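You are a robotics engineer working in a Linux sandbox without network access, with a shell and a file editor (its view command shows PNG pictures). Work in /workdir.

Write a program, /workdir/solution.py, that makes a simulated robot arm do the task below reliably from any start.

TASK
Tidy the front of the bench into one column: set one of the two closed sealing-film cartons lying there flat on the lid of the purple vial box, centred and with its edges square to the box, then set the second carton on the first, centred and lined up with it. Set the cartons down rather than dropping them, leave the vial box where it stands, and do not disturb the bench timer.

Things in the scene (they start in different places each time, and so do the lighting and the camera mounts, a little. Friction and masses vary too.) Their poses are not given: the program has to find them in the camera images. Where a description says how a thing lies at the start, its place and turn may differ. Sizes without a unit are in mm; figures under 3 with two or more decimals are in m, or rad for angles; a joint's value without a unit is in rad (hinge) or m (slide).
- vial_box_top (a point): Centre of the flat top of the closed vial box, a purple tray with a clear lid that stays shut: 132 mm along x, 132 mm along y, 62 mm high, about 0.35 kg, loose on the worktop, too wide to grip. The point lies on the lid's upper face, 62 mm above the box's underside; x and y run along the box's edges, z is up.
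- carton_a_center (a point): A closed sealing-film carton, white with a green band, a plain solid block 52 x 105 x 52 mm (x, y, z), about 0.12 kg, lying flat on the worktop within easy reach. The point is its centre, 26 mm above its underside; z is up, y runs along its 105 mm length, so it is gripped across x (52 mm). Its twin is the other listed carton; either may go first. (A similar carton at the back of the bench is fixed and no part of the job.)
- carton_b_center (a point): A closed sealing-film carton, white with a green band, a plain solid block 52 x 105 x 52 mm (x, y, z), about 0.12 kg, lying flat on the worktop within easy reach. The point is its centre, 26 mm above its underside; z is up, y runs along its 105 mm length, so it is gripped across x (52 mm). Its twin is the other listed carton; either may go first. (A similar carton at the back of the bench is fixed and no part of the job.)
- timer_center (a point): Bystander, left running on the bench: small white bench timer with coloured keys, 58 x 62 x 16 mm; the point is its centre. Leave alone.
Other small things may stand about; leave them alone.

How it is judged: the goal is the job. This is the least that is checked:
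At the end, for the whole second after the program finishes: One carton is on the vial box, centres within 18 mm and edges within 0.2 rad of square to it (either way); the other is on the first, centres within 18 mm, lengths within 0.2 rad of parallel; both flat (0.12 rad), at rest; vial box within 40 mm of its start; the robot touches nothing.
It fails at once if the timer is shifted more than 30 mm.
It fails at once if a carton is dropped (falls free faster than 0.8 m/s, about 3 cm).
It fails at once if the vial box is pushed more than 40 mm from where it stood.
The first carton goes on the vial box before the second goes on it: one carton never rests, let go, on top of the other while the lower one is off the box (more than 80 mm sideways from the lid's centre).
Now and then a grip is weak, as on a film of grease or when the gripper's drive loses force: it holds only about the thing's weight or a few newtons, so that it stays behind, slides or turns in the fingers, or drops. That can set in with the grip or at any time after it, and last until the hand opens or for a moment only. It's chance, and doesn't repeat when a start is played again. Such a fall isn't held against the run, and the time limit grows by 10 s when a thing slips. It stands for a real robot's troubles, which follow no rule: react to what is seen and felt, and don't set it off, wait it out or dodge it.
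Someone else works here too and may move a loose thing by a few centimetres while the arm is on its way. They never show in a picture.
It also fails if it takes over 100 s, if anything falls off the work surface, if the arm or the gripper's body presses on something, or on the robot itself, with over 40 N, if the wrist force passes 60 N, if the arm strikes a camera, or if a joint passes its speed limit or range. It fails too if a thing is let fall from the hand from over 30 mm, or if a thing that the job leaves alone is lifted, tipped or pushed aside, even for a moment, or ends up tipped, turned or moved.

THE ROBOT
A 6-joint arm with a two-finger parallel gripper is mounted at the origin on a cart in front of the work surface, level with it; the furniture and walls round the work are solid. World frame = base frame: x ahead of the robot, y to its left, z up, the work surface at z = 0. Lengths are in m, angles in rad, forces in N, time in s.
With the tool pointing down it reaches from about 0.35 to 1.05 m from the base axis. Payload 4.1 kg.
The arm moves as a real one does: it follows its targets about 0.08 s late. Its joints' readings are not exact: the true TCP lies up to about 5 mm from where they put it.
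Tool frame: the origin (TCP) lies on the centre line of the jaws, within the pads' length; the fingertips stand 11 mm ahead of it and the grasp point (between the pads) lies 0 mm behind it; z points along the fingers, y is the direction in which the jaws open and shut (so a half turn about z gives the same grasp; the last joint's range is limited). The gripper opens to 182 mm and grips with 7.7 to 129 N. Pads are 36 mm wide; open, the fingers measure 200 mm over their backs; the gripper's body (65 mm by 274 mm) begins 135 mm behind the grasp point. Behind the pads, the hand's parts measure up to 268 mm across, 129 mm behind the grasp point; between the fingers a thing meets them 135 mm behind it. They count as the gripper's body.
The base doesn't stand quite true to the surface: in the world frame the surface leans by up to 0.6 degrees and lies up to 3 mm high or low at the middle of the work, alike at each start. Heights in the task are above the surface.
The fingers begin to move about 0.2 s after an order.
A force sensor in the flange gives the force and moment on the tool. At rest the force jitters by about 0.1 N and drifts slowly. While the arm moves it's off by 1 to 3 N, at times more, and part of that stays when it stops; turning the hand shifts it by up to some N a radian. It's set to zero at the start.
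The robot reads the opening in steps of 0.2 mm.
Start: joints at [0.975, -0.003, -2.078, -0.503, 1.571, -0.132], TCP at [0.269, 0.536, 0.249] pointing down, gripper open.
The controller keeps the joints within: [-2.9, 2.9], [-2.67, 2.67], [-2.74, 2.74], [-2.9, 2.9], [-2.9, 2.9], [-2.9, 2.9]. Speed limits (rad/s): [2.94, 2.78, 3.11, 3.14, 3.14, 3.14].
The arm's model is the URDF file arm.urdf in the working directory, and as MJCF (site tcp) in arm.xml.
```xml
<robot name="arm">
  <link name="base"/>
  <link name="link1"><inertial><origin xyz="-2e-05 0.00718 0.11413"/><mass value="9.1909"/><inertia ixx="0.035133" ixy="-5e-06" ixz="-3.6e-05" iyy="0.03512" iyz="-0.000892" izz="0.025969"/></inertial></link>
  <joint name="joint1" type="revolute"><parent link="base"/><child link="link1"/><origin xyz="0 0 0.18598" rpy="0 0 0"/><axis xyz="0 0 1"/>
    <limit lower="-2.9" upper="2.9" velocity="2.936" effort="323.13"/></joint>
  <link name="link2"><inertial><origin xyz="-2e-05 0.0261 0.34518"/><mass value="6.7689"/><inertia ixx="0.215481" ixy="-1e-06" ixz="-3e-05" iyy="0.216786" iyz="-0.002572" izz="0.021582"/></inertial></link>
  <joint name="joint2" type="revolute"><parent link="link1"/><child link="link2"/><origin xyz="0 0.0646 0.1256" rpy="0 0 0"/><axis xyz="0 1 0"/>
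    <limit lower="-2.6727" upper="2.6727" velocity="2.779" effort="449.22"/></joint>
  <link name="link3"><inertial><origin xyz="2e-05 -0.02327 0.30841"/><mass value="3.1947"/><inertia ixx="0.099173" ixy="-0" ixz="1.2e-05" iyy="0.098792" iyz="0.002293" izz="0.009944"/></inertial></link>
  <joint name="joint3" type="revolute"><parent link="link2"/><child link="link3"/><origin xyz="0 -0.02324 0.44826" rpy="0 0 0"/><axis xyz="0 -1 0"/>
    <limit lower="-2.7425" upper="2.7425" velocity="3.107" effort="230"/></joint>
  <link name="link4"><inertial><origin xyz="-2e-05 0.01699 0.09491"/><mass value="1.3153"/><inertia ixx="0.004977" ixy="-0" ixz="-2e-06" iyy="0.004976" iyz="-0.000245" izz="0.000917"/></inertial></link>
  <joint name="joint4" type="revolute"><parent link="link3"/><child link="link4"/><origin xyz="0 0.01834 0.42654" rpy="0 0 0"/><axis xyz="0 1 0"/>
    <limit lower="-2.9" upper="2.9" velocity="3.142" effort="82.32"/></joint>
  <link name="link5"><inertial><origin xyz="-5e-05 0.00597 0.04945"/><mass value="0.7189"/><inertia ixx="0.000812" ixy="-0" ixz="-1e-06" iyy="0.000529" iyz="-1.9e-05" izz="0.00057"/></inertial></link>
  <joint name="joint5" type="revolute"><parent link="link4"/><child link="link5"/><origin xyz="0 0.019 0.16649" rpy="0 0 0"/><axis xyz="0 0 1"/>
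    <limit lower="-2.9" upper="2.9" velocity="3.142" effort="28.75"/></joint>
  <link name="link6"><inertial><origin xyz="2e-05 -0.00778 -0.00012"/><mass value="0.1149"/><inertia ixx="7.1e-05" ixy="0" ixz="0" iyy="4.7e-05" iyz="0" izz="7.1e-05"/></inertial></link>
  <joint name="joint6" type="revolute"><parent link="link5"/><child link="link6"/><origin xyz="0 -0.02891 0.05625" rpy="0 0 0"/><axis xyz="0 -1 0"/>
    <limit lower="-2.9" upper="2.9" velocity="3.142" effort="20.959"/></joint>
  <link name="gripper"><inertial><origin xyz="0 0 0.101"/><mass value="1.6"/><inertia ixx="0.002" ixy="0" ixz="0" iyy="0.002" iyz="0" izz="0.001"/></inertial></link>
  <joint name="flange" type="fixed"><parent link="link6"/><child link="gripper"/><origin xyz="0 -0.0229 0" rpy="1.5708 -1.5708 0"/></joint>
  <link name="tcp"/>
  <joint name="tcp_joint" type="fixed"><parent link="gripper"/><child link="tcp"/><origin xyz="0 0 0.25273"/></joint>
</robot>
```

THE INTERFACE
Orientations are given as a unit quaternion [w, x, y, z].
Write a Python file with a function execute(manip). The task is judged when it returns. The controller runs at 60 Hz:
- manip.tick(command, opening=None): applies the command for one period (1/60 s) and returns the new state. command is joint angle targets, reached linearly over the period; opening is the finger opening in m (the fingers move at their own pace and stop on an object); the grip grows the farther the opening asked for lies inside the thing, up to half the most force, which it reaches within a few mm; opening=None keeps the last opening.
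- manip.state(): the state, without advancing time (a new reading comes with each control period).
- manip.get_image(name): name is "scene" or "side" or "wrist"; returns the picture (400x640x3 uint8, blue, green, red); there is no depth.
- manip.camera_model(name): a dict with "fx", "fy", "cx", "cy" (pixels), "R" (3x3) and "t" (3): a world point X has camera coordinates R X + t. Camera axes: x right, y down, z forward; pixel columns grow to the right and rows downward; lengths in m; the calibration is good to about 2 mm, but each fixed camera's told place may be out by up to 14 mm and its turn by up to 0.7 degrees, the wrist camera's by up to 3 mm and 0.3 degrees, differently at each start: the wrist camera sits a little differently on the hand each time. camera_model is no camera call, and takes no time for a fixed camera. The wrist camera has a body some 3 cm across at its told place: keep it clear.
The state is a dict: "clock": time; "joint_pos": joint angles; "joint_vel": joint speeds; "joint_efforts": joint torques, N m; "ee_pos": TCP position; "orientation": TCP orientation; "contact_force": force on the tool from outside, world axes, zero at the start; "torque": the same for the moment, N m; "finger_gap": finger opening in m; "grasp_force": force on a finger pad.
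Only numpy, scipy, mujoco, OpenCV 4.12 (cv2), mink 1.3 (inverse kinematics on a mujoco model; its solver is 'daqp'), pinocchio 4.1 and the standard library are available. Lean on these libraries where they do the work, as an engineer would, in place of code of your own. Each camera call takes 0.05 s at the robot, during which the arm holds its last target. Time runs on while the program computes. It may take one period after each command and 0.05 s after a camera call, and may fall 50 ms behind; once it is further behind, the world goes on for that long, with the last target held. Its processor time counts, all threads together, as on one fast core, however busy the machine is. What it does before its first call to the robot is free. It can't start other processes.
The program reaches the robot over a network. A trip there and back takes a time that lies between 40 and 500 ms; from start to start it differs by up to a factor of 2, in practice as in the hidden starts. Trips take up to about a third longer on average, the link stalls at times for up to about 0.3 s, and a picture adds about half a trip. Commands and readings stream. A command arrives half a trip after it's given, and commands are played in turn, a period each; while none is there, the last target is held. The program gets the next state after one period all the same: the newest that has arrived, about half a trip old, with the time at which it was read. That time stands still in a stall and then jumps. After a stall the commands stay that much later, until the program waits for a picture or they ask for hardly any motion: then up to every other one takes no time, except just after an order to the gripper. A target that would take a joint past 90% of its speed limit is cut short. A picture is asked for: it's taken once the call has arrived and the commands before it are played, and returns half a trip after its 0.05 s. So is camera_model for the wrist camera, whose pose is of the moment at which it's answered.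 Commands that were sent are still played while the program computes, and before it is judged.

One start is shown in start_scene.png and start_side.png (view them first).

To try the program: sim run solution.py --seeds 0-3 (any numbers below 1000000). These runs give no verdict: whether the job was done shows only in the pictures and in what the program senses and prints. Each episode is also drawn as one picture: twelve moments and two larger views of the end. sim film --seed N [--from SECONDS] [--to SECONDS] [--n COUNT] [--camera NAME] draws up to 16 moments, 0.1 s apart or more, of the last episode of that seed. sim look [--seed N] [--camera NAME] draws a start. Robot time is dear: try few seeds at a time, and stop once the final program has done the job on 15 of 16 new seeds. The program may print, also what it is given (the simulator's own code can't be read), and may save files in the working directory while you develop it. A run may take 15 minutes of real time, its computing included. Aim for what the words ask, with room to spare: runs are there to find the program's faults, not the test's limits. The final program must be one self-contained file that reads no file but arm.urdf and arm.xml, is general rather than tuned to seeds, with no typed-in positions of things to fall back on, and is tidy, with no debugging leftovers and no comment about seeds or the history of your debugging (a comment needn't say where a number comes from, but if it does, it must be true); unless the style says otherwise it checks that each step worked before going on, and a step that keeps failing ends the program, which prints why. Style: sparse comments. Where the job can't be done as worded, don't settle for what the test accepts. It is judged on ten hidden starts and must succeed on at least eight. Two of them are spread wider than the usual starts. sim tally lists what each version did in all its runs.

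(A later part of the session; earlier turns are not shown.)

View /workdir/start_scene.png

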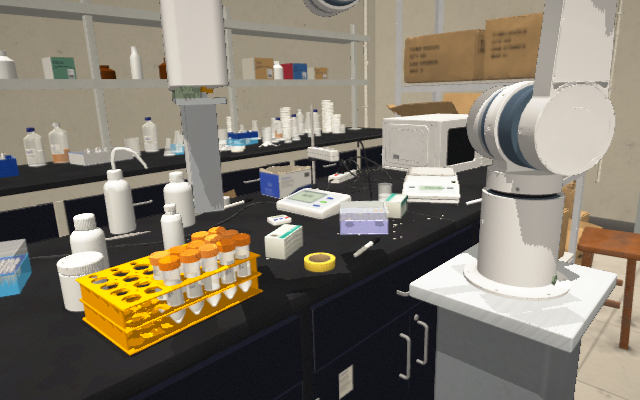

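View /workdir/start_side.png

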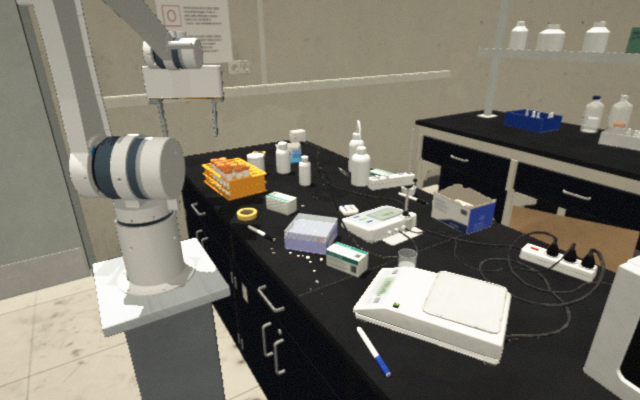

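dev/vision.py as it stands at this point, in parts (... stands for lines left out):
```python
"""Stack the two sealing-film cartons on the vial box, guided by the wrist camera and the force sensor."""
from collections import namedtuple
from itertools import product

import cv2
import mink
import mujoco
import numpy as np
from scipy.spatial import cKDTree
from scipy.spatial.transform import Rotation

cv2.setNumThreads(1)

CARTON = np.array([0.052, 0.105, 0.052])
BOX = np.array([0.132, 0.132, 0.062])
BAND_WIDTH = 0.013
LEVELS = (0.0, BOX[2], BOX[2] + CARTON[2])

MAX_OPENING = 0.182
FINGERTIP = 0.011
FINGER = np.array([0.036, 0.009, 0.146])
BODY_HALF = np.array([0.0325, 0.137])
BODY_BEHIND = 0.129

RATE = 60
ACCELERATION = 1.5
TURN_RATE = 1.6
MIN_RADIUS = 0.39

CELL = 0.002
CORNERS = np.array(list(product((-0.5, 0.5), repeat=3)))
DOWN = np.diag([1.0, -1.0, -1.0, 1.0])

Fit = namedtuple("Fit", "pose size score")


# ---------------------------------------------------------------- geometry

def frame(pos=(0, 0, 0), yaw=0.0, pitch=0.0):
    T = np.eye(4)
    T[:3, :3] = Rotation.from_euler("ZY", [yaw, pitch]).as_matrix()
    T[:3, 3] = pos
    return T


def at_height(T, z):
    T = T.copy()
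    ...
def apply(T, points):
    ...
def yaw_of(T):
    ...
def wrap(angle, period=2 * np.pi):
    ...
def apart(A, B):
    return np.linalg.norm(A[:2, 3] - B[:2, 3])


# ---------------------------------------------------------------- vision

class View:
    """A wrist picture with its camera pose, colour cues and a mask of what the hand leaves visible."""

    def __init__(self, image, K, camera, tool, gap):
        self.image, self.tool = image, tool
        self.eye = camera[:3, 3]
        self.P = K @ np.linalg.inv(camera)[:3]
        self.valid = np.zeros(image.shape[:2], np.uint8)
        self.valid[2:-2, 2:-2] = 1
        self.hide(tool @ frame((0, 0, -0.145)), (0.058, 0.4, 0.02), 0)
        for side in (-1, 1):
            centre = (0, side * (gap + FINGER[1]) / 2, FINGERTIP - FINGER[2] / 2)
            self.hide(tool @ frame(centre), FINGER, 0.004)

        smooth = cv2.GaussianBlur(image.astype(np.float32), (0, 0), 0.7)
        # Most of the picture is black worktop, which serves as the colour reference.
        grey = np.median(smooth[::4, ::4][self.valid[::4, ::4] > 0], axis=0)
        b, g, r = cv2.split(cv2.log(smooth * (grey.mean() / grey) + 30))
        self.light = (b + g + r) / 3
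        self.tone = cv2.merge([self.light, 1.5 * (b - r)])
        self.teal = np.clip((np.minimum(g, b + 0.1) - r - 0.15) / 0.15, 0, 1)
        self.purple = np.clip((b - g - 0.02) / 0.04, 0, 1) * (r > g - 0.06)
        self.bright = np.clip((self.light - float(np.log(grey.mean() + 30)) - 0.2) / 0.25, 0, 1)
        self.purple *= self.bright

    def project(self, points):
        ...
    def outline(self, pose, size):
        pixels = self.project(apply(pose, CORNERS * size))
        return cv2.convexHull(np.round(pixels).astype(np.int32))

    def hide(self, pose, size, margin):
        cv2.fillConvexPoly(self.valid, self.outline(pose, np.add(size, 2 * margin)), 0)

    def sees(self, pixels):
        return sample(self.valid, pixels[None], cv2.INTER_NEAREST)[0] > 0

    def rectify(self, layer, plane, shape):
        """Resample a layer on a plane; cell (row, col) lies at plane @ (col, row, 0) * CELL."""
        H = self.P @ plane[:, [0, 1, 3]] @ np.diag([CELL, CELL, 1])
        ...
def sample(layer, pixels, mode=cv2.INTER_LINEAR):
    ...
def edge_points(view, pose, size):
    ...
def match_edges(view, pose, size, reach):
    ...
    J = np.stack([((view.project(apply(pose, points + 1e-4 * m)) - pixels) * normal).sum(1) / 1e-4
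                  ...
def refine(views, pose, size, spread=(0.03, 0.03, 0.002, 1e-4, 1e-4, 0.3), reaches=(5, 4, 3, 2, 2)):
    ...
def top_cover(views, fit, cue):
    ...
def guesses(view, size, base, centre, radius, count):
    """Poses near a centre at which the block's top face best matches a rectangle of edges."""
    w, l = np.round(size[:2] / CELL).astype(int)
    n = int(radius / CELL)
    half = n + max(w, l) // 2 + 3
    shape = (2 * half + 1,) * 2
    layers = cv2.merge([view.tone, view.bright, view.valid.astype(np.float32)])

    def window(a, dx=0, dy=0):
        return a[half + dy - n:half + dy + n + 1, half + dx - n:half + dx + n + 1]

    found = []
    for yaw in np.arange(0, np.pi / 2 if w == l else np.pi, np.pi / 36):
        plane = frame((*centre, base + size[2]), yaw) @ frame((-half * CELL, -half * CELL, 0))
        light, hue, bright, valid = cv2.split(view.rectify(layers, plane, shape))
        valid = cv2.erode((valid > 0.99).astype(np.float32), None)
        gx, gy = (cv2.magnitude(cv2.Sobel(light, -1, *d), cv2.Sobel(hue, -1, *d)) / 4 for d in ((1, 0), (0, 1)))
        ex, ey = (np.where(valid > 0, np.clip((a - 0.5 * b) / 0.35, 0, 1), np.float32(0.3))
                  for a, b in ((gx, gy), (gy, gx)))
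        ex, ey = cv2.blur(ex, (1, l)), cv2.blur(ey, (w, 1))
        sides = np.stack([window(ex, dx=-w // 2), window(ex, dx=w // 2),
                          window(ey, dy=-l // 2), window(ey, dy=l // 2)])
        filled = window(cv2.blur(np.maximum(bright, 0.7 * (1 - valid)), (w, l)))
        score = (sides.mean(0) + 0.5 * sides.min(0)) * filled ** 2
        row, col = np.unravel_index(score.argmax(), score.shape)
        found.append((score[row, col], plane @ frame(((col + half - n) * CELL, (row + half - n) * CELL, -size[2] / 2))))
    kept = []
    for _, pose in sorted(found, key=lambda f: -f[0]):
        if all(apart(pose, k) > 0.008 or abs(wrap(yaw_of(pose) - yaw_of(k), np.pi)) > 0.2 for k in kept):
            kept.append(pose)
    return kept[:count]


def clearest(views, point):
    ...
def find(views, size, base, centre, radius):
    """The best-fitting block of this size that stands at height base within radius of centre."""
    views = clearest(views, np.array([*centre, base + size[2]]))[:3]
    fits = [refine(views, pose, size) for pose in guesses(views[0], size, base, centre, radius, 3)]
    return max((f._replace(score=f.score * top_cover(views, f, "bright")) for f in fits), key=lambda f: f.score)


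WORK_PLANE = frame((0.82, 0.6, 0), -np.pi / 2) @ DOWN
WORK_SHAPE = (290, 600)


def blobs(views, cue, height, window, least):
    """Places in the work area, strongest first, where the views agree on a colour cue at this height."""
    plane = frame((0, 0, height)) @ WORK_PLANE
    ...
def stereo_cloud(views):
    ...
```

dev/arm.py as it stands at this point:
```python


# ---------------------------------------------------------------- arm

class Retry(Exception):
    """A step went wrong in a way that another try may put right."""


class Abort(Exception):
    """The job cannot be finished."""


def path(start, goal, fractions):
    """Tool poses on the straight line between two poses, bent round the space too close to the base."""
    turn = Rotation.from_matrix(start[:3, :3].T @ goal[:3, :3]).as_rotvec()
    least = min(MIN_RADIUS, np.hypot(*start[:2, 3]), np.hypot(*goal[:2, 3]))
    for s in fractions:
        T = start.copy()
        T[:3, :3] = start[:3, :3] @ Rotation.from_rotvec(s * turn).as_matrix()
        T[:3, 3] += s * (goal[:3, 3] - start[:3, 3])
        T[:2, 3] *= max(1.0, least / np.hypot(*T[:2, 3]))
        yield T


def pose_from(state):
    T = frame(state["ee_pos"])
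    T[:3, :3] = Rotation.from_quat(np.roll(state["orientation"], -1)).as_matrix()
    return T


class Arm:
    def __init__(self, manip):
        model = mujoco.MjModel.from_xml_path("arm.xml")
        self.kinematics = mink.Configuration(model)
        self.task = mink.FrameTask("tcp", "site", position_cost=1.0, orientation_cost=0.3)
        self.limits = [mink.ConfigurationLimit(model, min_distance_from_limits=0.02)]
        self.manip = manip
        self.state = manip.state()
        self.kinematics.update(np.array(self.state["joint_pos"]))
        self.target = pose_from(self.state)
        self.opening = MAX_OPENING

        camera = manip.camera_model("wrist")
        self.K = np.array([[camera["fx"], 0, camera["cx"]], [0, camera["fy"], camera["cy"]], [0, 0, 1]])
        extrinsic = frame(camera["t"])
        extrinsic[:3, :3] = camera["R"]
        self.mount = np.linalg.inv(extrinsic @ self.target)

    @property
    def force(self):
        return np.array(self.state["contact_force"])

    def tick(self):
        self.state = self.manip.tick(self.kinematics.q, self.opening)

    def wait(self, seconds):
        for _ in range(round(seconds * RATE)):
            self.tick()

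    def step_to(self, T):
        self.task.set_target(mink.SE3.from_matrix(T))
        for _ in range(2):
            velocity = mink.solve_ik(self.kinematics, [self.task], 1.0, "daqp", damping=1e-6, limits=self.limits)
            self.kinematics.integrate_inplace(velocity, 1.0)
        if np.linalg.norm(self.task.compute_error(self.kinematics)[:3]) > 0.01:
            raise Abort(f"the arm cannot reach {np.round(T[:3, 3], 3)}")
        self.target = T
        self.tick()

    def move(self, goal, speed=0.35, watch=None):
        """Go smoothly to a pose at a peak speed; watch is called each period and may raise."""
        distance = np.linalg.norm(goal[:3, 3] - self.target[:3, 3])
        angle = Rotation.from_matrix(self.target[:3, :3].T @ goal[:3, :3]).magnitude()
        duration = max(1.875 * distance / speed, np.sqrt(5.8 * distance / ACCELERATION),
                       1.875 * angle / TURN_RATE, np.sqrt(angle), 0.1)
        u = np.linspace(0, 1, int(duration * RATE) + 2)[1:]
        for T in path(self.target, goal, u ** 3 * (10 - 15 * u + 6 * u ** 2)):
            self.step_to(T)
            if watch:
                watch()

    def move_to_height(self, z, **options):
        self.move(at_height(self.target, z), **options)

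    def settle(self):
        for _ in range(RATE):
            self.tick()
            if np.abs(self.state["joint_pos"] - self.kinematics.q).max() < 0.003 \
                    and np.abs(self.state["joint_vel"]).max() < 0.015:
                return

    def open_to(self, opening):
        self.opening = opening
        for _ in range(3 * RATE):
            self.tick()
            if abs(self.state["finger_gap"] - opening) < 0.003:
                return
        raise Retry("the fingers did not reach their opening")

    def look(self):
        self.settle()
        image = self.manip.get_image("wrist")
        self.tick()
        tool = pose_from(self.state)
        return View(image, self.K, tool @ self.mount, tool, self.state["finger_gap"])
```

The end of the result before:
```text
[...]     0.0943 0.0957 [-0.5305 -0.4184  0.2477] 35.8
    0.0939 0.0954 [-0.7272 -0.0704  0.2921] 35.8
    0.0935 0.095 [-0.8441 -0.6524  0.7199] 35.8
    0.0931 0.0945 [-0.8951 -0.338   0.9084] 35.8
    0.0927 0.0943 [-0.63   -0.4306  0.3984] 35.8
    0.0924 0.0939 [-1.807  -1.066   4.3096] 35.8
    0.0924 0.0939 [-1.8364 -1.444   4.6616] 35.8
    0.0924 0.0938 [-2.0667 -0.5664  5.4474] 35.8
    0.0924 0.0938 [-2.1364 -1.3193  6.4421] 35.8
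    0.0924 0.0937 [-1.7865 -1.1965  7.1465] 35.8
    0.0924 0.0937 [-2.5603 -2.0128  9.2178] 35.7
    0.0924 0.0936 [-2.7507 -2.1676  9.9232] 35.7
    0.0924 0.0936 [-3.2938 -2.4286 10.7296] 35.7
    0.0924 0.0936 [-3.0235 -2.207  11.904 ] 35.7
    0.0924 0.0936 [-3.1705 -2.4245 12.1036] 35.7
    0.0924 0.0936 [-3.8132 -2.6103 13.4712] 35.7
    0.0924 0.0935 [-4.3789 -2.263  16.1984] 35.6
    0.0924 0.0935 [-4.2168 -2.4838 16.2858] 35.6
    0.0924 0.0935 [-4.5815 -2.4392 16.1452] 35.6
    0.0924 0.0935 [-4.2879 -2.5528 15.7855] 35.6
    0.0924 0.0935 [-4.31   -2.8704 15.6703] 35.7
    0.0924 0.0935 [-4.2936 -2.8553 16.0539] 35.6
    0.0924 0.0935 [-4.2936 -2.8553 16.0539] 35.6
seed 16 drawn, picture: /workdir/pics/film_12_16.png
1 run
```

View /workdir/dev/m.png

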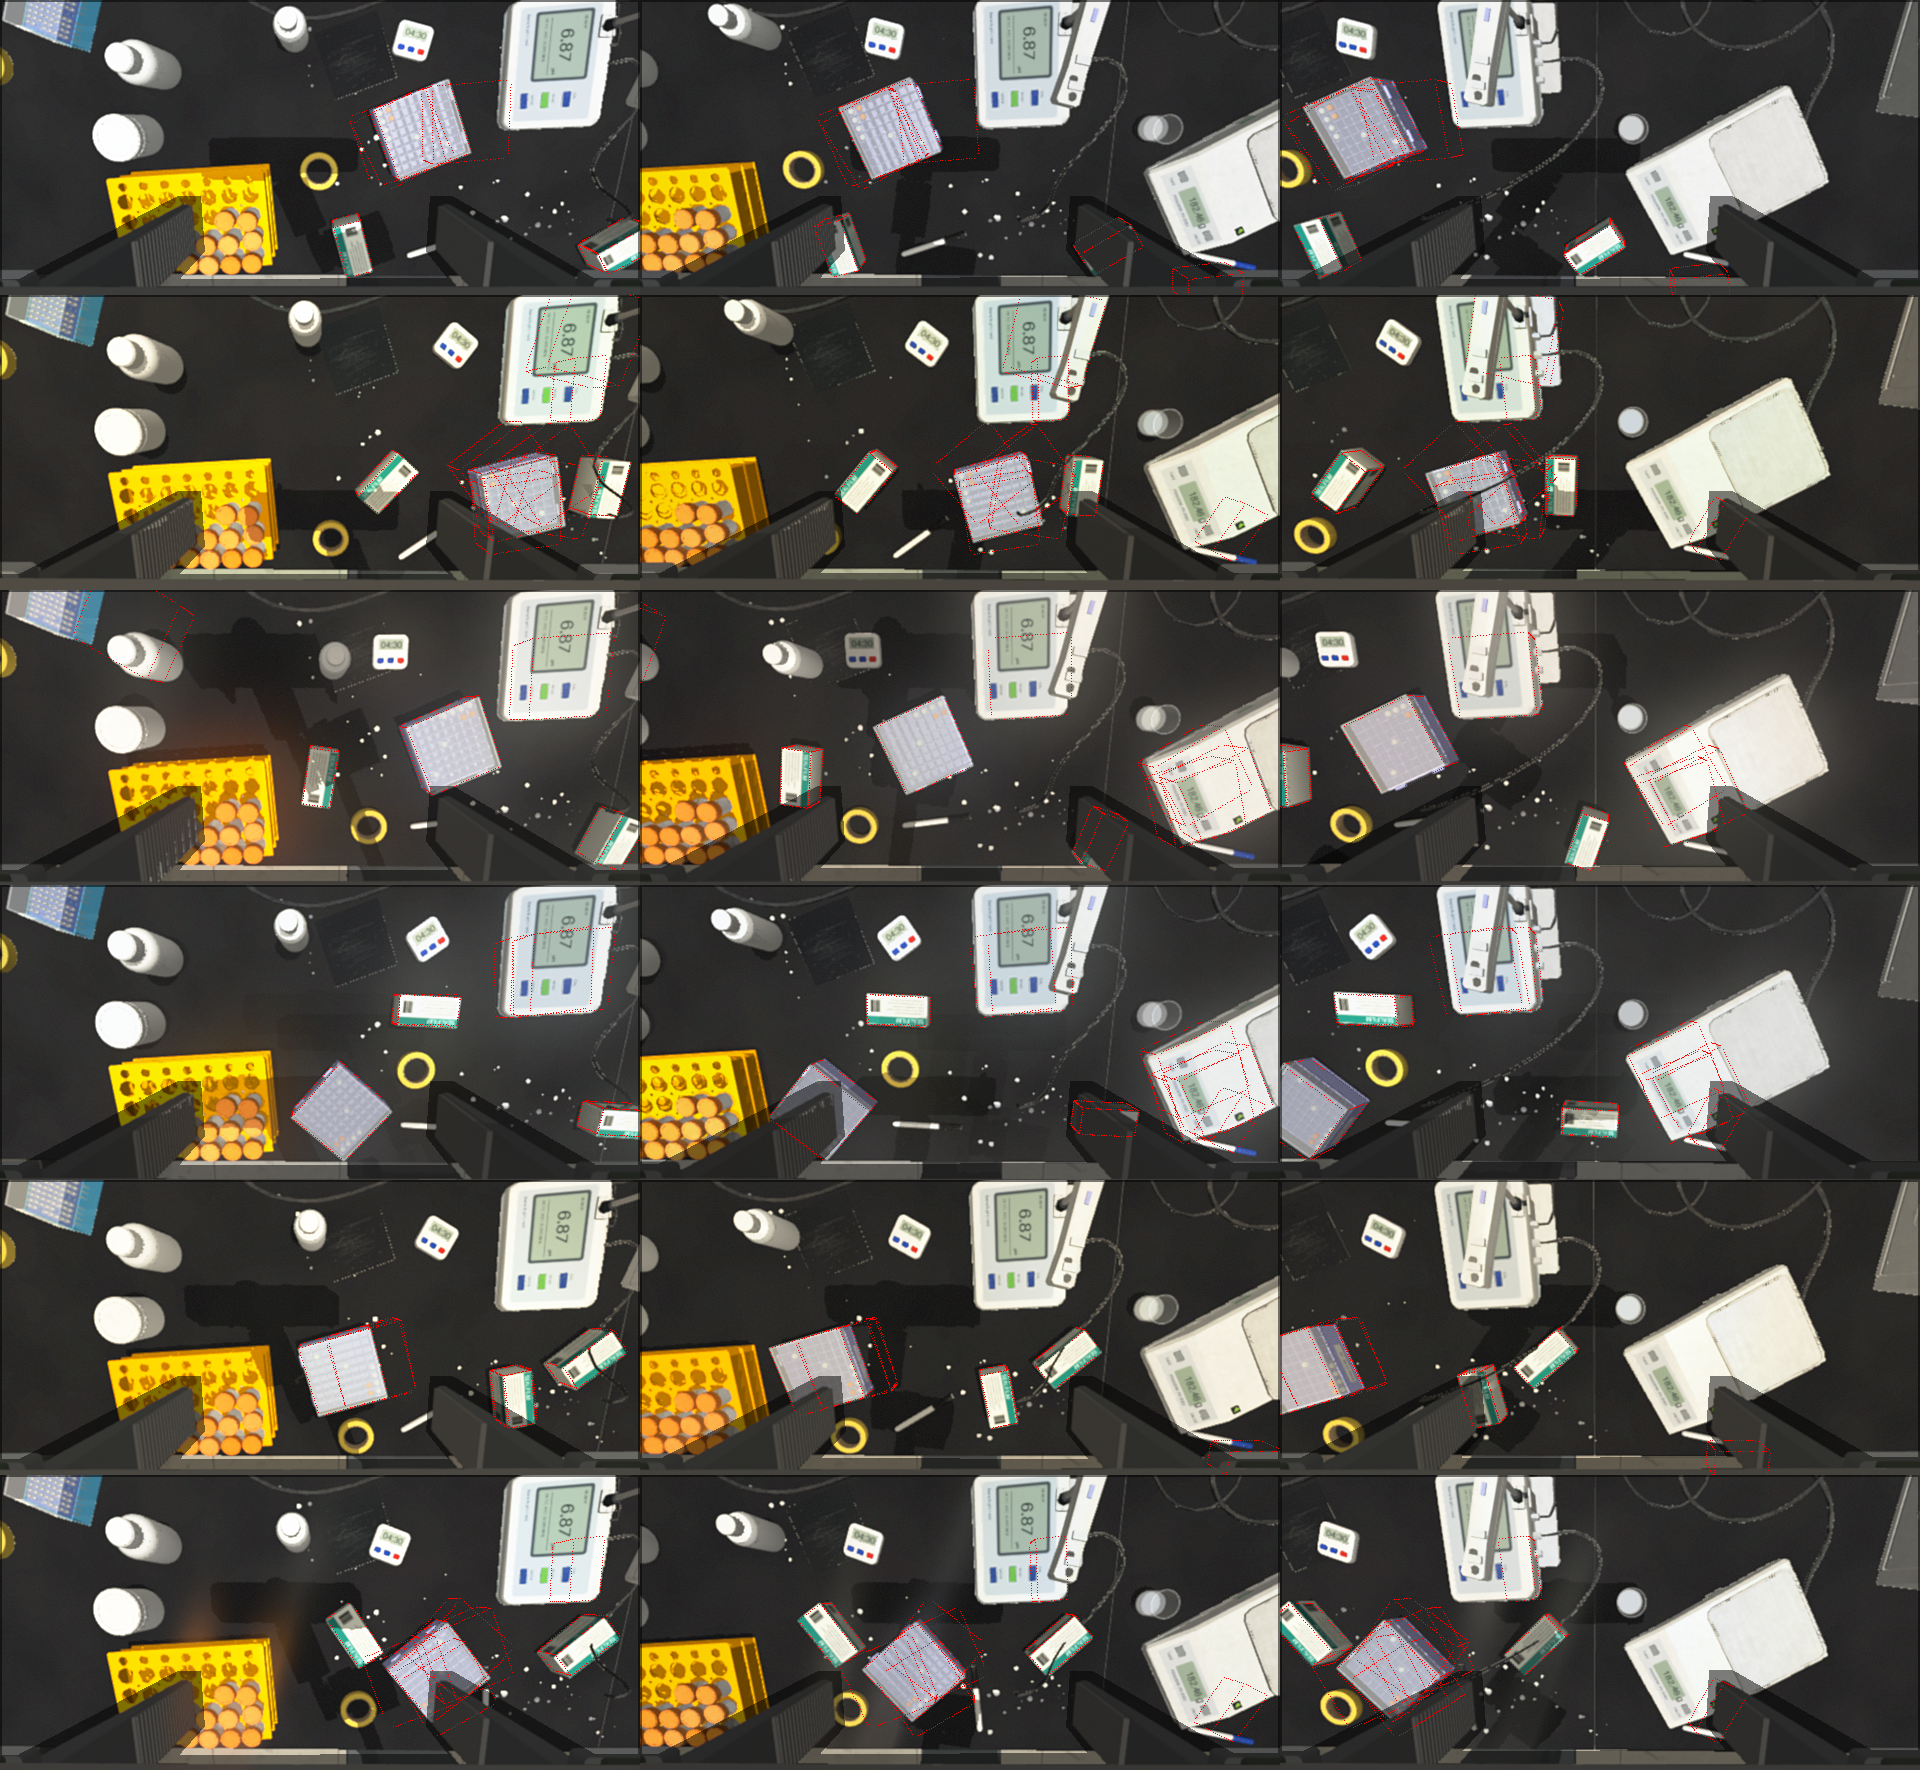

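```bash
cd /workdir; rm -f dev/exp.pk; python3 - <<'E'
s=open('dev/vision.py').read()
s=s.replace("from collections import namedtuple\n","from collections import namedtuple\nfrom copy import copy\n")
s=s.replace("BAND_WIDTH = 0.013\n","")
s=s.replace("MIN_RADIUS = 0.39\n","""MIN_RADIUS = 0.39
MAX_HEADING = 1.8

SWEEP = [(0.5, y, 0.43) for y in (0.3, 0.15, 0.0, -0.15, -0.3)]
TRAVEL_HEIGHT = 0.27
GRIP_DEPTH = 0.018
SQUEEZE = 0.001
CARRY_CLEARANCE = 0.03
MIN_SCORE = 0.42
MAX_OFFSET, MAX_TWIST = 0.008, 0.07
MAX_TRANSFERS = 8
""")
s=s.replace('''Fit = namedtuple("Fit", "pose size score")
''','''Fit = namedtuple("Fit", "pose size score")
Grasp = namedtuple("Grasp", "tool width opening")
''')
s=s.replace('''    return np.linalg.norm(A[:2, 3] - B[:2, 3])
''','''    return np.linalg.norm(A[:2, 3] - B[:2, 3])


def twist(A, B, period=np.pi):
    return abs(wrap(yaw_of(A) - yaw_of(B), period))


def bearing(T):
    return np.arctan2(T[1, 3], T[0, 3])


def heading(tool):
    """How far the camera side of the hand is turned from pointing away from the base."""
    return wrap(yaw_of(tool) + np.pi - bearing(tool))


def level_of(carton):
    return int(np.argmin(np.abs(carton.pose[2, 3] - CARTON[2] / 2 - np.array(LEVELS))))


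def seat(pose, level, turn=0.0):
    """Pose of a carton lying flat at this level, centred on and lined up with another pose."""
    return frame((*pose[:2, 3], LEVELS[level] + CARTON[2] / 2), yaw_of(pose) + turn)


def over(points, pose, half):
    """Which points lie above or below the rectangle of these half sizes."""
    local = apply(np.linalg.inv(frame(pose[:3, 3], yaw_of(pose))), points)
    return (np.abs(local[:, :2]) < half).all(1)
''')
s=s.replace("abs(wrap(yaw_of(pose) - yaw_of(k), np.pi)) > 0.2","twist(pose, k) > 0.2")
s=s.replace('''    def sees(self''','''    def without(self, fits):
        view = copy(self)
        view.valid = self.valid.copy()
        for fit in fits:
            view.hide(fit.pose, fit.size, 0.003)
        return view

    def sees(self''')
s=s.replace('''WORK_PLANE = frame((0.82''','''def find_carton(views, level, centre, radius):
    fit = find(views, CARTON, LEVELS[level], centre, radius)
    if fit.score > MIN_SCORE and top_cover(views, fit, "teal") > 0.1:
        return fit
    # A carton that has tumbled may show no band.
    if fit.score > 0.6 and top_cover(views, fit, "purple") < 0.5:
        return fit
    return None


def find_in_hand(view, expected, width):
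    """The held carton, which can only have slid or turned in the plane of the pads."""
    tool = view.tool
    spread = (0.005, 0.01, 0.01, 0.2, 0.01, 0.01) if width == CARTON[0] else (0.01, 0.005, 0.01, 0.01, 0.2, 0.01)
    best = refine([view], tool @ expected, CARTON, spread)
    if best.score > 0.65:
        return best
    for slide, pitch in product((0, 0.01, 0.02), (0, -0.25, 0.25, -0.5, 0.5, -0.8, 0.8)):
        fit = refine([view], tool @ frame((0, 0, slide), pitch=pitch) @ expected, CARTON, spread)
        if fit.score > best.score + 0.05:
            best = fit
    return best


WORK_PLANE = frame((0.82''')
s=s.replace("self.image, self.tool = image, tool","self.image, self.tool = image, tool")
a=open('dev/arm.py').read()
a=a.replace('''    turn = Rotation.from_matrix(start[:3, :3].T @ goal[:3, :3]).as_rotvec()
''','''    turn = turn_between(start, goal)
    tilt = Rotation.from_matrix(((frame(yaw=turn) @ start).T @ goal)[:3, :3]).as_rotvec()
''').replace("(frame(yaw=turn) @ start).T @ goal)[:3, :3]","frame(yaw=turn) @ start)[:3, :3].T @ goal[:3, :3]")
a=a.replace("T[:3, :3] = start[:3, :3] @ Rotation.from_rotvec(s * turn).as_matrix()","T[:3, :3] = frame(yaw=s * turn)[:3, :3] @ start[:3, :3] @ Rotation.from_rotvec(s * tilt).as_matrix()")
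a=a.replace('''def path(''','''def turn_between(start, goal):
    """The turn about the vertical that keeps the last joint away from its limits."""
    return heading(goal) - heading(start) + bearing(goal) - bearing(start)


def path(''')
a=a.replace("angle = Rotation.from_matrix(self.target[:3, :3].T @ goal[:3, :3]).magnitude()","""angle = max(abs(turn_between(self.target, goal)),
                    Rotation.from_matrix(self.target[:3, :3].T @ goal[:3, :3]).magnitude())""")
a=a.replace('''    def settle(self):''','''    def feel_down(self, z, lead, watch=None):
        """Lower to height z, or until something bears on the hand (True).

        The target never runs more than lead ahead of the reported height, which bounds the force
        however late the readings are.
        """
        self.settle()
        readings = []
        for _ in range(6):
            self.tick()
            readings.append(self.force[2])
        limit = np.mean(readings) + 3.5
        sag = self.state["ee_pos"][2] - self.target[2, 3]
        deadline = self.state["clock"] + 10
        while self.state["clock"] < deadline:
            height = self.state["ee_pos"][2] - sag
            if height < z + 0.001:
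                return False
            now = self.target[2, 3]
            self.step_to(at_height(self.target, min(now, max(z, height - lead, now - 5 * lead / RATE))))
            if watch:
                watch()
            if self.force[2] > limit:
                self.wait(0.1)
                if self.force[2] > limit:
                    self.move_to_height(self.state["ee_pos"][2] - sag)
                    return True
        raise Retry("the hand did not get down")

    def settle(self):''')
job='''

# ---------------------------------------------------------------- job

class Lost(Retry):
    """A carton is not where it was thought to be."""


class Job:
    def __init__(self, manip):
        self.arm = Arm(manip)
        self.box = None
        self.cartons = []
        self.clutter = np.zeros((0, 3))
        self.views = []
        self.lost_at = []

    # ---- what is where

    def survey(self):
        """Sweep the bench and find the box, both cartons and whatever else stands in the hand's way."""
        arm = self.arm
        arm.opening = MAX_OPENING
        arm.move_to_height(max(arm.target[2, 3], TRAVEL_HEIGHT + 0.06), speed=0.6)
        order = 1 if arm.target[1, 3] > 0 else -1
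        views = []
        for place in SWEEP[::order]:
            arm.move(frame(place) @ DOWN, speed=0.6)
            views.append(arm.look())
        views = self.views = views[::order]

        boxes = [find(views, BOX, 0, p, 0.06) for p in blobs(views, "purple", BOX[2], 0.13, 0.1)[:3]]
        box = max(boxes, key=lambda f: f.score * (0.3 + top_cover(views, f, "purple")), default=None)
        if box is None or box.score < MIN_SCORE:
            raise Lost("the vial box is not to be seen")
        self.follow_box(box)
        found = self.read_column(views)
        places = [(p, 0.05) for p in blobs(views, "teal", CARTON[2], 0.08, 0.04)]
        for place, radius in places + [(p, 0.12) for p in self.lost_at[-1:]]:
            if len(found) == 2:
                break
            carton = find_carton([v.without(found) for v in views], 0, place, radius)
            if carton and all(apart(carton.pose, f.pose) > 0.045 for f in [self.box, *found]):
                found.append(carton)
        if len(found) < 2:
            raise Lost("not both cartons are to be seen lying flat")
        self.cartons = found

        self.clutter = stereo_cloud(views)
        for fit in [self.box, *found]:
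            self.clutter = self.clutter[~over(self.clutter, fit.pose, fit.size[:2] / 2 + 0.008)]

    def at_level(self, level):
        return [c for c in self.cartons if level_of(c) == level]

    def replace(self, old, new):
        self.cartons = [c for c in self.cartons if c is not old] + ([new] if new else [])

    def follow_box(self, box):
        """Take a new measurement of the box; what lies on it goes along."""
        if self.box:
            yaw = yaw_of(self.box.pose)
            box = box._replace(pose=frame(box.pose[:3, 3], yaw + wrap(yaw_of(box.pose) - yaw, np.pi / 2)))
            shift = at_height(box.pose, 0) @ np.linalg.inv(at_height(self.box.pose, 0))
            self.cartons = [c._replace(pose=shift @ c.pose) if level_of(c) else c for c in self.cartons]
        self.box = box

    def track_box(self, view):
        box = find([view.without(self.cartons)], BOX, 0, self.box.pose[:2, 3], 0.05)
        if box.score > MIN_SCORE:
            self.follow_box(box)
        return box.score > MIN_SCORE

    def read_column(self, views):
        """The cartons now on the box."""
        centre = self.box.pose[:2, 3]
        lower = find_carton(views, 1, centre, 0.07)
        upper = find_carton(views, 2, centre, 0.07) if self.at_level(1) else None
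        if upper is None or lower and lower.score > upper.score:
            return [lower] if lower else []
        known = self.at_level(1)[0]
        lower = refine([v.without([upper]) for v in views], known.pose, CARTON)
        return [lower if lower.score > 0.6 else known, upper]

    # ---- where the hand fits

    def obstacles(self, moving):
        u = np.linspace(-0.5, 0.5, 30)
        top = np.array(list(product(u, u, [0.5])))
        return np.vstack([self.clutter] + [apply(f.pose, top * f.size)
                                           for f in [self.box, *self.cartons] if f is not moving])

    def hits(self, points, tool, opening, load=None):
        """How many obstacle points reach up into the hand, or into the carton it carries."""
        eye = (tool @ self.arm.mount)[:3, 3]
        parts = [(tool @ frame((0, 0, -BODY_BEHIND)), BODY_HALF + 0.015, 0.015),
                 (frame(eye), (0.03, 0.03), 0.03),
                 (tool @ frame((0, 0, FINGERTIP)), (FINGER[0] / 2 + 0.004, opening / 2 + FINGER[1] + 0.004), 0.003)]
        if load is not None:
            parts.append((tool @ load, CARTON[:2] / 2 + 0.004, CARTON[2] / 2 + 0.008))
        count = 0
        for pose, half, below in parts:
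            count += over(points[points[:, 2] > pose[2, 3] - below], pose, half).sum()
        return count

    @staticmethod
    def finger_clutter(views, tool, opening):
        """Share of the worse of the two fingers' landing spots that no view shows as bare worktop."""
        shares = []
        for side in (-1, 1):
            grid = product(np.linspace(-0.022, 0.022, 12), side * (opening / 2 + np.linspace(0, 0.013, 5)), [0.018])
            points = apply(tool, np.array(list(grid)))
            bright = np.full(len(points), np.inf)
            for view in views:
                pixels = view.project(points)
                bright = np.minimum(bright, np.where(view.sees(pixels), sample(view.bright, pixels[None])[0], np.inf))
            shares.append(np.where(np.isinf(bright), 0.1, bright).mean())
        return max(shares)

    def plan_grasp(self, carton, views):
        """Grip across the width, or by the ends where the hand has no room for that."""
        points = self.obstacles(carton)
        centre = frame((0, 0, CARTON[2] / 2 - GRIP_DEPTH))
        options = []
        for quarter, (spare, tightness) in product(range(4), ((0.036, 0), (0.026, 0.4), (0.016, 1.0))):
            tool = seat(carton.pose, level_of(carton), quarter * np.pi / 2) @ centre @ DOWN
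            width = CARTON[0] if quarter % 2 else CARTON[1]
            if abs(heading(tool)) > MAX_HEADING:
                continue
            risk = self.hits(points, tool, width + spare) / 8
            if level_of(carton) == 0:
                risk += 8 * self.finger_clutter(views, tool, width + spare)
            cost = risk + tightness + 2.5 * (width > CARTON[0]) + 0.15 * abs(turn_between(self.arm.target, tool))
            options.append((cost, risk, Grasp(tool, width, width + spare)))
        _, risk, grasp = min(options, key=lambda o: o[0])
        if risk > 12:
            raise Lost("there is no room for the hand at the carton")
        return grasp

    def plan_seat(self, seats, held, width):
        """Of the equivalent poses for the carton, the one that suits the hand best."""
        points = self.obstacles(None)

        def cost(pose):
            tool = pose @ np.linalg.inv(held)
            return (self.hits(points, tool, width) / 8 + 100 * (abs(heading(tool)) > MAX_HEADING)
                    + 0.3 * abs(turn_between(self.arm.target, tool)) + 0.2 * abs(heading(tool)))

        return min(seats, key=cost)

    def carry_height(self, goal, held, width):
        points = self.obstacles(None)
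        start = self.arm.target
        lowest = max(start[2, 3], goal[2, 3]) + CARRY_CLEARANCE
        heights = [lowest, *np.arange(lowest + 0.03, TRAVEL_HEIGHT + 0.04, 0.03)]
        for z in heights:
            poses = path(at_height(start, z), at_height(goal, z), np.linspace(0, 1, 15))
            if max(self.hits(points, T, width, held) for T in poses) < 25:
                return z
        return heights[-1]

    # ---- handling

    def travel(self, tool):
        self.arm.move_to_height(max(self.arm.target[2, 3], TRAVEL_HEIGHT), speed=0.5)
        self.arm.move(at_height(tool, TRAVEL_HEIGHT), speed=0.5)

    def approach(self, carton):
        """Come to just above the carton, until two looks in a row agree on where it lies."""
        arm = self.arm
        grasp = self.plan_grasp(carton, self.views)
        arm.opening = grasp.opening
        self.travel(grasp.tool)
        views = []
        for _ in range(5):
            twins = [c for c in self.cartons if c is not carton and level_of(c) >= level_of(carton)]
            views.append(arm.look())
            seen = find_carton([views[-1].without(twins)], level_of(carton), carton.pose[:2, 3], 0.06)
            if seen is None:
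                raise Lost("the carton is not where it was")
            steady = apart(seen.pose, carton.pose) < 0.005 and twist(seen.pose, carton.pose) < 0.06
            self.replace(carton, seen)
            carton = seen
            grasp = self.plan_grasp(carton, views[-2:])
            hover = at_height(grasp.tool, grasp.tool[2, 3] + GRIP_DEPTH + FINGERTIP + 0.018)
            arm.opening = grasp.opening
            if apart(hover, arm.target) > 0.015 or abs(turn_between(arm.target, hover)) > 0.2:
                self.travel(hover)
                steady = False
            arm.move(hover, speed=0.4)
            if steady and len(views) > 1:
                return carton, grasp
        raise Retry("the carton does not keep still")

    def grip(self, grasp):
        arm = self.arm
        z = grasp.tool[2, 3]
        arm.open_to(grasp.opening)
        arm.move_to_height(z + GRIP_DEPTH + FINGERTIP + 0.007)
        if arm.feel_down(z + GRIP_DEPTH + FINGERTIP - 0.007, 0.0035) or arm.feel_down(z, 0.005):
            raise Retry("the hand met something on the way down")
        arm.opening = grasp.width - SQUEEZE
        firm = 0
        for _ in range(2 * RATE):
            arm.tick()
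            fits = abs(arm.state["finger_gap"] - grasp.width) < 0.003
            firm = firm + 1 if fits and arm.state["grasp_force"] > 12 else 0
            if firm == 8:
                return
        raise Retry("the grip did not take")

    def keep_hold(self):
        """Watch for a carton that has left the fingers."""
        if self.arm.state["grasp_force"] > 0.05:
            return
        self.lost_at.append(self.arm.target[:2, 3].copy())
        raise Lost("the carton slipped out of the fingers")

    def check_hold(self, view, held, width):
        """The carton's pose in the hand as now seen, and whether it has slipped."""
        self.keep_hold()
        fit = find_in_hand(view, held, width)
        if fit.score < MIN_SCORE:
            return held, True
        seen = np.linalg.inv(view.tool) @ fit.pose
        turned = Rotation.from_matrix(held[:3, :3].T @ seen[:3, :3]).magnitude()
        if turned > 0.15 or np.linalg.norm(seen[:3, 3] - held[:3, 3]) > 0.01:
            return seen, True
        # Small tilts and heights are measured too coarsely to act on.
        held = held.copy()
        held[:2, 3] = seen[:2, 3]
        return held, False

    def set_down(self, pose, held, opening):
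        arm = self.arm
        tool = pose @ np.linalg.inv(held)
        z = tool[2, 3]
        arm.move(at_height(tool, max(arm.target[2, 3], z + 0.015)), speed=0.2, watch=self.keep_hold)
        arm.move_to_height(min(arm.target[2, 3], z + CARRY_CLEARANCE), speed=0.2, watch=self.keep_hold)
        # A weak grip gives way before the touch is felt, so the descent ends a little below the seat.
        if not arm.feel_down(z + 0.006, 0.0035, self.keep_hold):
            arm.feel_down(z - 0.011, 0.002, self.keep_hold)
        arm.open_to(opening)

    def seats(self, level, home):
        if level == 0:
            return [seat(home, 0, turn) for turn in (0, np.pi)]
        if level == 1:
            return [seat(self.box.pose, 1, quarter * np.pi / 2) for quarter in range(4)]
        return [seat(self.at_level(1)[0].pose, 2, turn) for turn in (0, np.pi)]

    def transfer(self, carton, level, home):
        """Move a carton to the column's given level, or back to its home on the bench (level 0)."""
        arm = self.arm
        carton, grasp = self.approach(carton)
        origin = seat(carton.pose, level_of(carton))
        held = np.linalg.inv(grasp.tool) @ origin
        try:
            self.grip(grasp)
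            self.replace(carton, None)
            goal = self.plan_seat(self.seats(level, home), held, grasp.width)
            height = self.carry_height(goal @ np.linalg.inv(held), held, grasp.width)
            arm.move_to_height(height, speed=0.25, watch=self.keep_hold)
            held, slipped = self.check_hold(arm.look(), held, grasp.width)
            if slipped or arm.state["grasp_force"] < 8:
                self.set_down(origin, held, grasp.opening)
                self.replace(None, carton)
                raise Retry("the grip was weak, so the carton was put back")

            for _ in range(3):
                arm.move(at_height(goal @ np.linalg.inv(held), height), watch=self.keep_hold)
                view = arm.look()
                held, slipped = self.check_hold(view, held, grasp.width)
                box_seen = level == 0 or self.track_box(view.without([Fit(view.tool @ held, CARTON, 1)]))
                aimed, goal = goal, min(self.seats(level, home), key=lambda s: twist(s, goal, 2 * np.pi))
                if slipped or box_seen and apart(aimed, goal) < 0.01:
                    break
            self.set_down(goal, held, grasp.opening)
            self.replace(None, Fit(goal, CARTON, 0))
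        finally:
            arm.open_to(grasp.opening)
            self.withdraw()

    def withdraw(self):
        arm = self.arm
        arm.move_to_height(max(arm.target[2, 3], TRAVEL_HEIGHT), speed=0.4)
        arm.move(frame(arm.target[:3, 3], yaw_of(arm.target) + np.pi) @ DOWN)

    def inspect(self):
        view = self.arm.look()
        expected = len(self.cartons) - len(self.at_level(0))
        if not self.track_box(view):
            raise Lost("the vial box is not where it was")
        column = self.read_column([view])
        if len(column) != expected:
            raise Lost("the column is not as expected")
        self.cartons = self.at_level(0) + column

    def next_transfer(self):
        """The carton to move and the level it goes to, or None when the column is right."""
        first, second = sorted(self.cartons, key=lambda c: (level_of(c) != 1, apart(c.pose, self.box.pose)))
        if level_of(first) != 1:
            return first, 1
        if apart(first.pose, self.box.pose) > MAX_OFFSET or twist(first.pose, self.box.pose, np.pi / 2) > MAX_TWIST:
            return (second, 0) if level_of(second) else (first, 1)
        if level_of(second) != 2 or apart(second.pose, first.pose) > MAX_OFFSET \\
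                or twist(second.pose, first.pose) > MAX_TWIST:
            return second, 2
        return None

    def run(self):
        home, lost, trouble = None, True, None
        for _ in range(MAX_TRANSFERS):
            try:
                if lost:
                    self.survey()
                    lost = False
                step = self.next_transfer()
                if step is None:
                    return
                carton, level = step
                if home is None or level_of(carton) == 0:
                    home = carton.pose
                self.transfer(carton, level, home)
                if level:
                    self.inspect()
            except Retry as error:
                print(f"{self.arm.state['clock']:.1f} s: {error}")
                lost, trouble = isinstance(error, Lost), error
        if lost or self.next_transfer():
            raise Abort(f"the column is not right after {MAX_TRANSFERS} tries (last trouble: {trouble})")


def execute(manip):
    job = Job(manip)
    try:
        job.run()
    except Abort as error:
        print(f"Stopped: {error}")
        return
    first, second = job.at_level(1)[0].pose, job.at_level(2)[0].pose
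    print(f"Column built: first carton {1000 * apart(first, job.box.pose):.1f} mm and "
          f"{twist(first, job.box.pose, np.pi / 2):.3f} rad off the box, second "
          f"{1000 * apart(second, first):.1f} mm and {twist(second, first):.3f} rad off the first")
'''
open('solution.py','w').write(s+a+job)
E
cat > dev/hook.py <<'E'


import pickle
np.set_printoptions(precision=4,suppress=True)
_ex=execute
def execute(manip):
    tag=int(abs(manip.camera_model('side')['t'][0])*1e6)%10000
    shots=[];log=[];G=globals();now=lambda:log[-1][0] if log else 0
    tk=Arm.tick
    def tick(s):
        tk(s);t=s.state;log.append([t['clock'],*t['ee_pos'],*t['contact_force'],t['finger_gap'],t['grasp_force'],*t['torque']])
    Arm.tick=tick
    vi=View.__init__
    def init(s,*a):
        vi(s,*a);s.fits=[];shots.append((now(),a,s.fits))
    View.__init__=init
    def wrapf(name,quiet=False):
        f=G[name]
        def g(*a,**k):
            r=f(*a,**k);V=a[0] if isinstance(a[0],list) else [a[0]]
            if r.score>.3 or name!='find':
                for v in V:v.fits.append(tuple(r))
                P=r.pose if name=='find' else np.linalg.inv(V[0].tool)@r.pose
                print(f"  {now():.1f} {name} {'box' if r.size[0]>.1 else 'ctn'} {P[:3,3]} yaw {yaw_of(P):.3f} tilt {np.arccos(min(1,abs(P[2,2]))):.2f} s {r.score:.2f}")
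            return r
        G[name]=g
    wrapf('find');wrapf('find_in_hand')
    pg=Job.grip
    def grip(s,g):
        print(f"  {now():.1f} grip w {g.width} o {g.opening:.3f} head {heading(g.tool):.2f}");pg(s,g)
    Job.grip=grip
    fd=Arm.feel_down
    def feel(s,z,lead,w=None):
        r=fd(s,z,lead,w)
        if r or lead<.003:print(f"  {now():.1f} feel {r} z {s.target[2,3]:.4f}")
        return r
    Arm.feel_down=feel
    try:_ex(manip)
    finally:
        print('tag',tag)
        pickle.dump(([(t,cv2.imencode('.png',a[0])[1],a[1:],f) for t,a,f in shots[:40]],np.float32(log)),open(f'dev/r{tag}.pk','wb'))
E
cat > dev/go.sh <<'E'
cd /workdir; cat solution.py dev/hook.py > dev/dbg.py; sim run dev/dbg.py --seeds $1
E
cat > dev/show.py <<'E'
import sys,pickle;sys.path.insert(0,'.')
from solution import *
np.set_printoptions(precision=4,suppress=True,linewidth=160)
def load(tag):
    S,L=pickle.load(open(f'dev/r{tag}.pk','rb'));V=[]
    for t,png,a,f in S:
        v=View(cv2.imdecode(png,1),*a);v.t=t;v.fits=[Fit(*x) for x in f];V.append(v)
    return V,L
def draw(v,fits,sc=1):
    im=v.image.copy()
    im=cv2.resize(im,None,fx=sc,fy=sc,interpolation=cv2.INTER_CUBIC)
    for f in fits:
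        for p in v.project(apply(f.pose,edge_points(v,f.pose,f.size)[0])):cv2.circle(im,tuple(np.round((p+.5)*sc-.5).astype(int).tolist()),1,(0,0,255) if f.score>.42 else (255,0,0),-1)
    im=im[:295*sc,120*sc:520*sc].copy() if v.tool[2,3]<.4 else cv2.resize(im[:295*sc],(400*sc,295*sc))
    cv2.putText(im,f'{v.t:.1f}',(5,20),0,.7,(0,255,255),2);return im
def sheet(ims,n=4):
    ims=ims+[ims[0]*0]*(-len(ims)%n);cv2.imwrite('dev/m.png',np.vstack([np.hstack(ims[i:i+n]) for i in range(0,len(ims),n)]))
if __name__=='__main__':
    V,L=load(sys.argv[1]);a=int(sys.argv[2]) if len(sys.argv)>2 else 5
    sheet([draw(v,v.fits) for v in V[a:a+20]])
E
grep -n "tilt = " solution.py; sh dev/go.sh 16,19
```

```text
368:    tilt = Rotation.from_matrix((frame(yaw=turn) @ start)[:3, :3].T @ goal[:3, :3]).as_rotvec()
seed 16: stopped at 100.01 s: out of time (100.01 s, 2.84 s of it while the program computed)
  peaks (forces smoothed over 0.04 s; joint_speed as a share of its limit): {'wrist_N': 15.28, 'joint_speed': 0.5}; upsets: ['carton_a was moved 20 mm at 11.0 s']
  printed:
      8.7 find box [0.4045 0.2581 0.0317] yaw 0.847 tilt 0.00 s 0.73
      8.7 find box [ 0.6518 -0.1263  0.0316] yaw 1.593 tilt 0.00 s 0.41
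      8.7 find ctn [ 0.3818 -0.2821  0.0273] yaw 3.065 tilt 0.00 s 0.80
      8.7 find ctn [0.59   0.1074 0.0277] yaw 3.096 tilt 0.00 s 0.84
      11.9 find ctn [0.6152 0.1002 0.026 ] yaw -0.053 tilt 0.00 s 0.86
      14.1 find ctn [0.6132 0.1019 0.0263] yaw 3.087 tilt 0.00 s 0.74
      14.2 grip w 0.052 o 0.088 head 1.35
      20.2 find_in_hand ctn [-0.0015  0.0005  0.0041] yaw 1.571 tilt 0.12 s 0.70
      22.3 find_in_hand ctn [-0.0025  0.0008  0.0112] yaw 1.571 tilt 0.13 s 0.68
      22.3 find box [0.4037 0.2563 0.033 ] yaw 0.837 tilt 0.00 s 0.88
      26.9 feel True z 0.0941
      29.2 find box [0.4047 0.2568 0.0328] yaw 0.839 tilt 0.00 s 0.85
      29.2 find ctn [0.4315 0.2355 0.0877] yaw 2.425 tilt 0.00 s 0.47
      29.2 find ctn [0.4374 0.2538 0.1402] yaw 2.421 tilt 0.00 s 0.52
    29.2 s: the column is not as expected
      36.6 find box [0.4044 0.2581 0.033 ] yaw 0.844 tilt 0.00 s 0.70
      36.6 find box [ 0.6526 -0.1237  0.0307] yaw 0.087 tilt 0.00 s 0.43
      36.6 find ctn [0.4046 0.2606 0.0852] yaw 2.399 tilt 0.00 s 0.75
      36.6 find ctn [ 0.3819 -0.2821  0.0273] yaw 3.068 tilt 0.00 s 0.79
      39.7 find ctn [ 0.3865 -0.2762  0.0256] yaw 3.077 tilt 0.00 s 0.40
    39.7 s: the carton is not where it was
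      50.3 find box [0.405  0.2577 0.0331] yaw 0.844 tilt 0.00 s 0.72
      50.3 find box [ 0.6526 -0.1238  0.0309] yaw 0.086 tilt 0.00 s 0.43
      50.3 find box [ 0.4905 -0.4592  0.0322] yaw 0.482 tilt 0.00 s 0.36
      50.3 find ctn [0.4049 0.2606 0.0854] yaw 2.399 tilt 0.00 s 0.75
      50.3 find ctn [ 0.3819 -0.2821  0.0276] yaw 3.067 tilt 0.00 s 0.80
      53.9 find ctn [ 0.3861 -0.2762  0.0262] yaw -0.062 tilt 0.00 s 0.38
    53.9 s: the carton is not where it was
      64.2 find box [0.4051 0.2578 0.0328] yaw 0.841 tilt 0.00 s 0.72
      64.2 find box [ 0.6527 -0.1241  0.0312] yaw 0.085 tilt 0.00 s 0.43
      64.2 find box [ 0.4905 -0.4596  0.0321] yaw 0.476 tilt 0.00 s 0.36
      64.2 find ctn [0.4049 0.2608 0.085 ] yaw 2.398 tilt 0.00 s 0.73
      64.2 find ctn [ 0.3818 -0.2823  0.0275] yaw 3.068 tilt 0.00 s 0.79
      67.8 find ctn [ 0.3861 -0.2763  0.0262] yaw -0.052 tilt 0.00 s 0.38
    67.8 s: the carton is not where it was
      78.3 find box [0.4052 0.2579 0.0327] yaw 0.839 tilt 0.00 s 0.71
      78.3 find box [ 0.6523 -0.1238  0.031 ] yaw 0.086 tilt 0.00 s 0.43
      78.3 find ctn [0.405  0.2607 0.0853] yaw 2.399 tilt 0.00 s 0.75
      78.3 find ctn [ 0.3819 -0.2822  0.0276] yaw 3.066 tilt 0.00 s 0.79
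      81.8 find ctn [ 0.3861 -0.2762  0.0261] yaw -0.064 tilt 0.00 s 0.40
    81.8 s: the carton is not where it was
      92.5 find box [0.4048 0.2582 0.0328] yaw 0.842 tilt 0.00 s 0.70
      92.5 find box [ 0.652  -0.1241  0.0312] yaw 0.081 tilt 0.00 s 0.44
      92.5 find box [ 0.49   -0.4594  0.032 ] yaw 0.485 tilt 0.00 s 0.36
      92.5 find ctn [0.4048 0.261  0.0849] yaw 2.397 tilt 0.00 s 0.73
      92.5 find ctn [ 0.3816 -0.2822  0.0275] yaw 3.067 tilt 0.00 s 0.80
      96.0 find ctn [ 0.3864 -0.2761  0.0258] yaw 3.057 tilt 0.00 s 0.37
    96.0 s: the carton is not where it was
    tag 8858
seed 19: ran (62.28 s, 1.12 s of it while the program computed)
  peaks (forces smoothed over 0.04 s; joint_speed as a share of its limit): {'wrist_N': 18.21, 'joint_speed': 0.66}
  printed:
      9.2 find box [0.461  0.0815 0.0319] yaw 0.711 tilt 0.00 s 0.78
      9.2 find box [ 0.6511 -0.0985  0.0294] yaw 1.594 tilt 0.00 s 0.40
      9.2 find ctn [0.5283 0.2343 0.0254] yaw 2.171 tilt 0.00 s 0.79
      9.2 find ctn [ 0.5075 -0.1845  0.0271] yaw 0.758 tilt 0.00 s 0.74
      12.6 find ctn [0.527  0.2342 0.0263] yaw 2.178 tilt 0.00 s 0.76
      14.3 find ctn [0.5258 0.2344 0.0248] yaw 2.184 tilt 0.00 s 0.79
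      14.5 grip w 0.052 o 0.088 head 0.19
      20.9 find_in_hand ctn [-0.0015 -0.0003  0.0053] yaw 1.571 tilt 0.14 s 0.72
      22.5 find_in_hand ctn [-0.0005 -0.0005  0.0096] yaw 1.571 tilt 0.01 s 0.95
      22.5 find box [0.4607 0.08   0.0328] yaw 0.712 tilt 0.00 s 0.80
      27.1 feel True z 0.0954
      29.7 find box [0.4604 0.0804 0.0328] yaw 0.716 tilt 0.00 s 0.86
      29.7 find ctn [0.4635 0.0795 0.0878] yaw 2.281 tilt 0.00 s 0.73
      29.7 find ctn [0.4948 0.1079 0.139 ] yaw 0.767 tilt 0.00 s 0.50
      31.7 find ctn [ 0.5084 -0.1858  0.0263] yaw 0.733 tilt 0.00 s 0.82
      33.4 find ctn [ 0.5078 -0.185   0.0265] yaw 0.752 tilt 0.00 s 0.83
      33.5 grip w 0.105 o 0.131 head 1.10
      40.8 find_in_hand ctn [-0.0004 -0.0009  0.0066] yaw -3.138 tilt 0.00 s 0.95
      43.3 find_in_hand ctn [-0.0006 -0.0007  0.0064] yaw -3.137 tilt 0.00 s 0.90
      43.3 find box [0.4597 0.0817 0.0316] yaw 0.721 tilt 0.00 s 0.87
      49.9 feel True z 0.1472
      52.4 find box [0.4609 0.0814 0.0324] yaw 0.712 tilt 0.00 s 0.89
      52.4 find ctn [0.4575 0.075  0.0876] yaw 2.287 tilt 0.00 s 0.74
      52.4 find ctn [0.4656 0.078  0.1404] yaw 2.354 tilt 0.00 s 0.57
    52.4 s: the column is not as expected
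      60.4 find box [0.4613 0.0817 0.0315] yaw 0.714 tilt 0.00 s 0.70
      60.4 find box [0.4614 0.0816 0.0315] yaw 0.711 tilt 0.00 s 0.70
      60.4 find ctn [0.4481 0.0676 0.0875] yaw 2.295 tilt 0.00 s 0.52
      60.4 find ctn [0.4622 0.0791 0.1388] yaw 2.307 tilt 0.00 s 0.74
    Column built: first carton 3.5 mm and 0.010 rad off the box, second 2.7 mm and 0.013 rad off the first
    tag 9751
seed 16 drawn, picture: /workdir/pics/film_14_16.png
seed 19 drawn, picture: /workdir/pics/film_14_19.png
2 run
```

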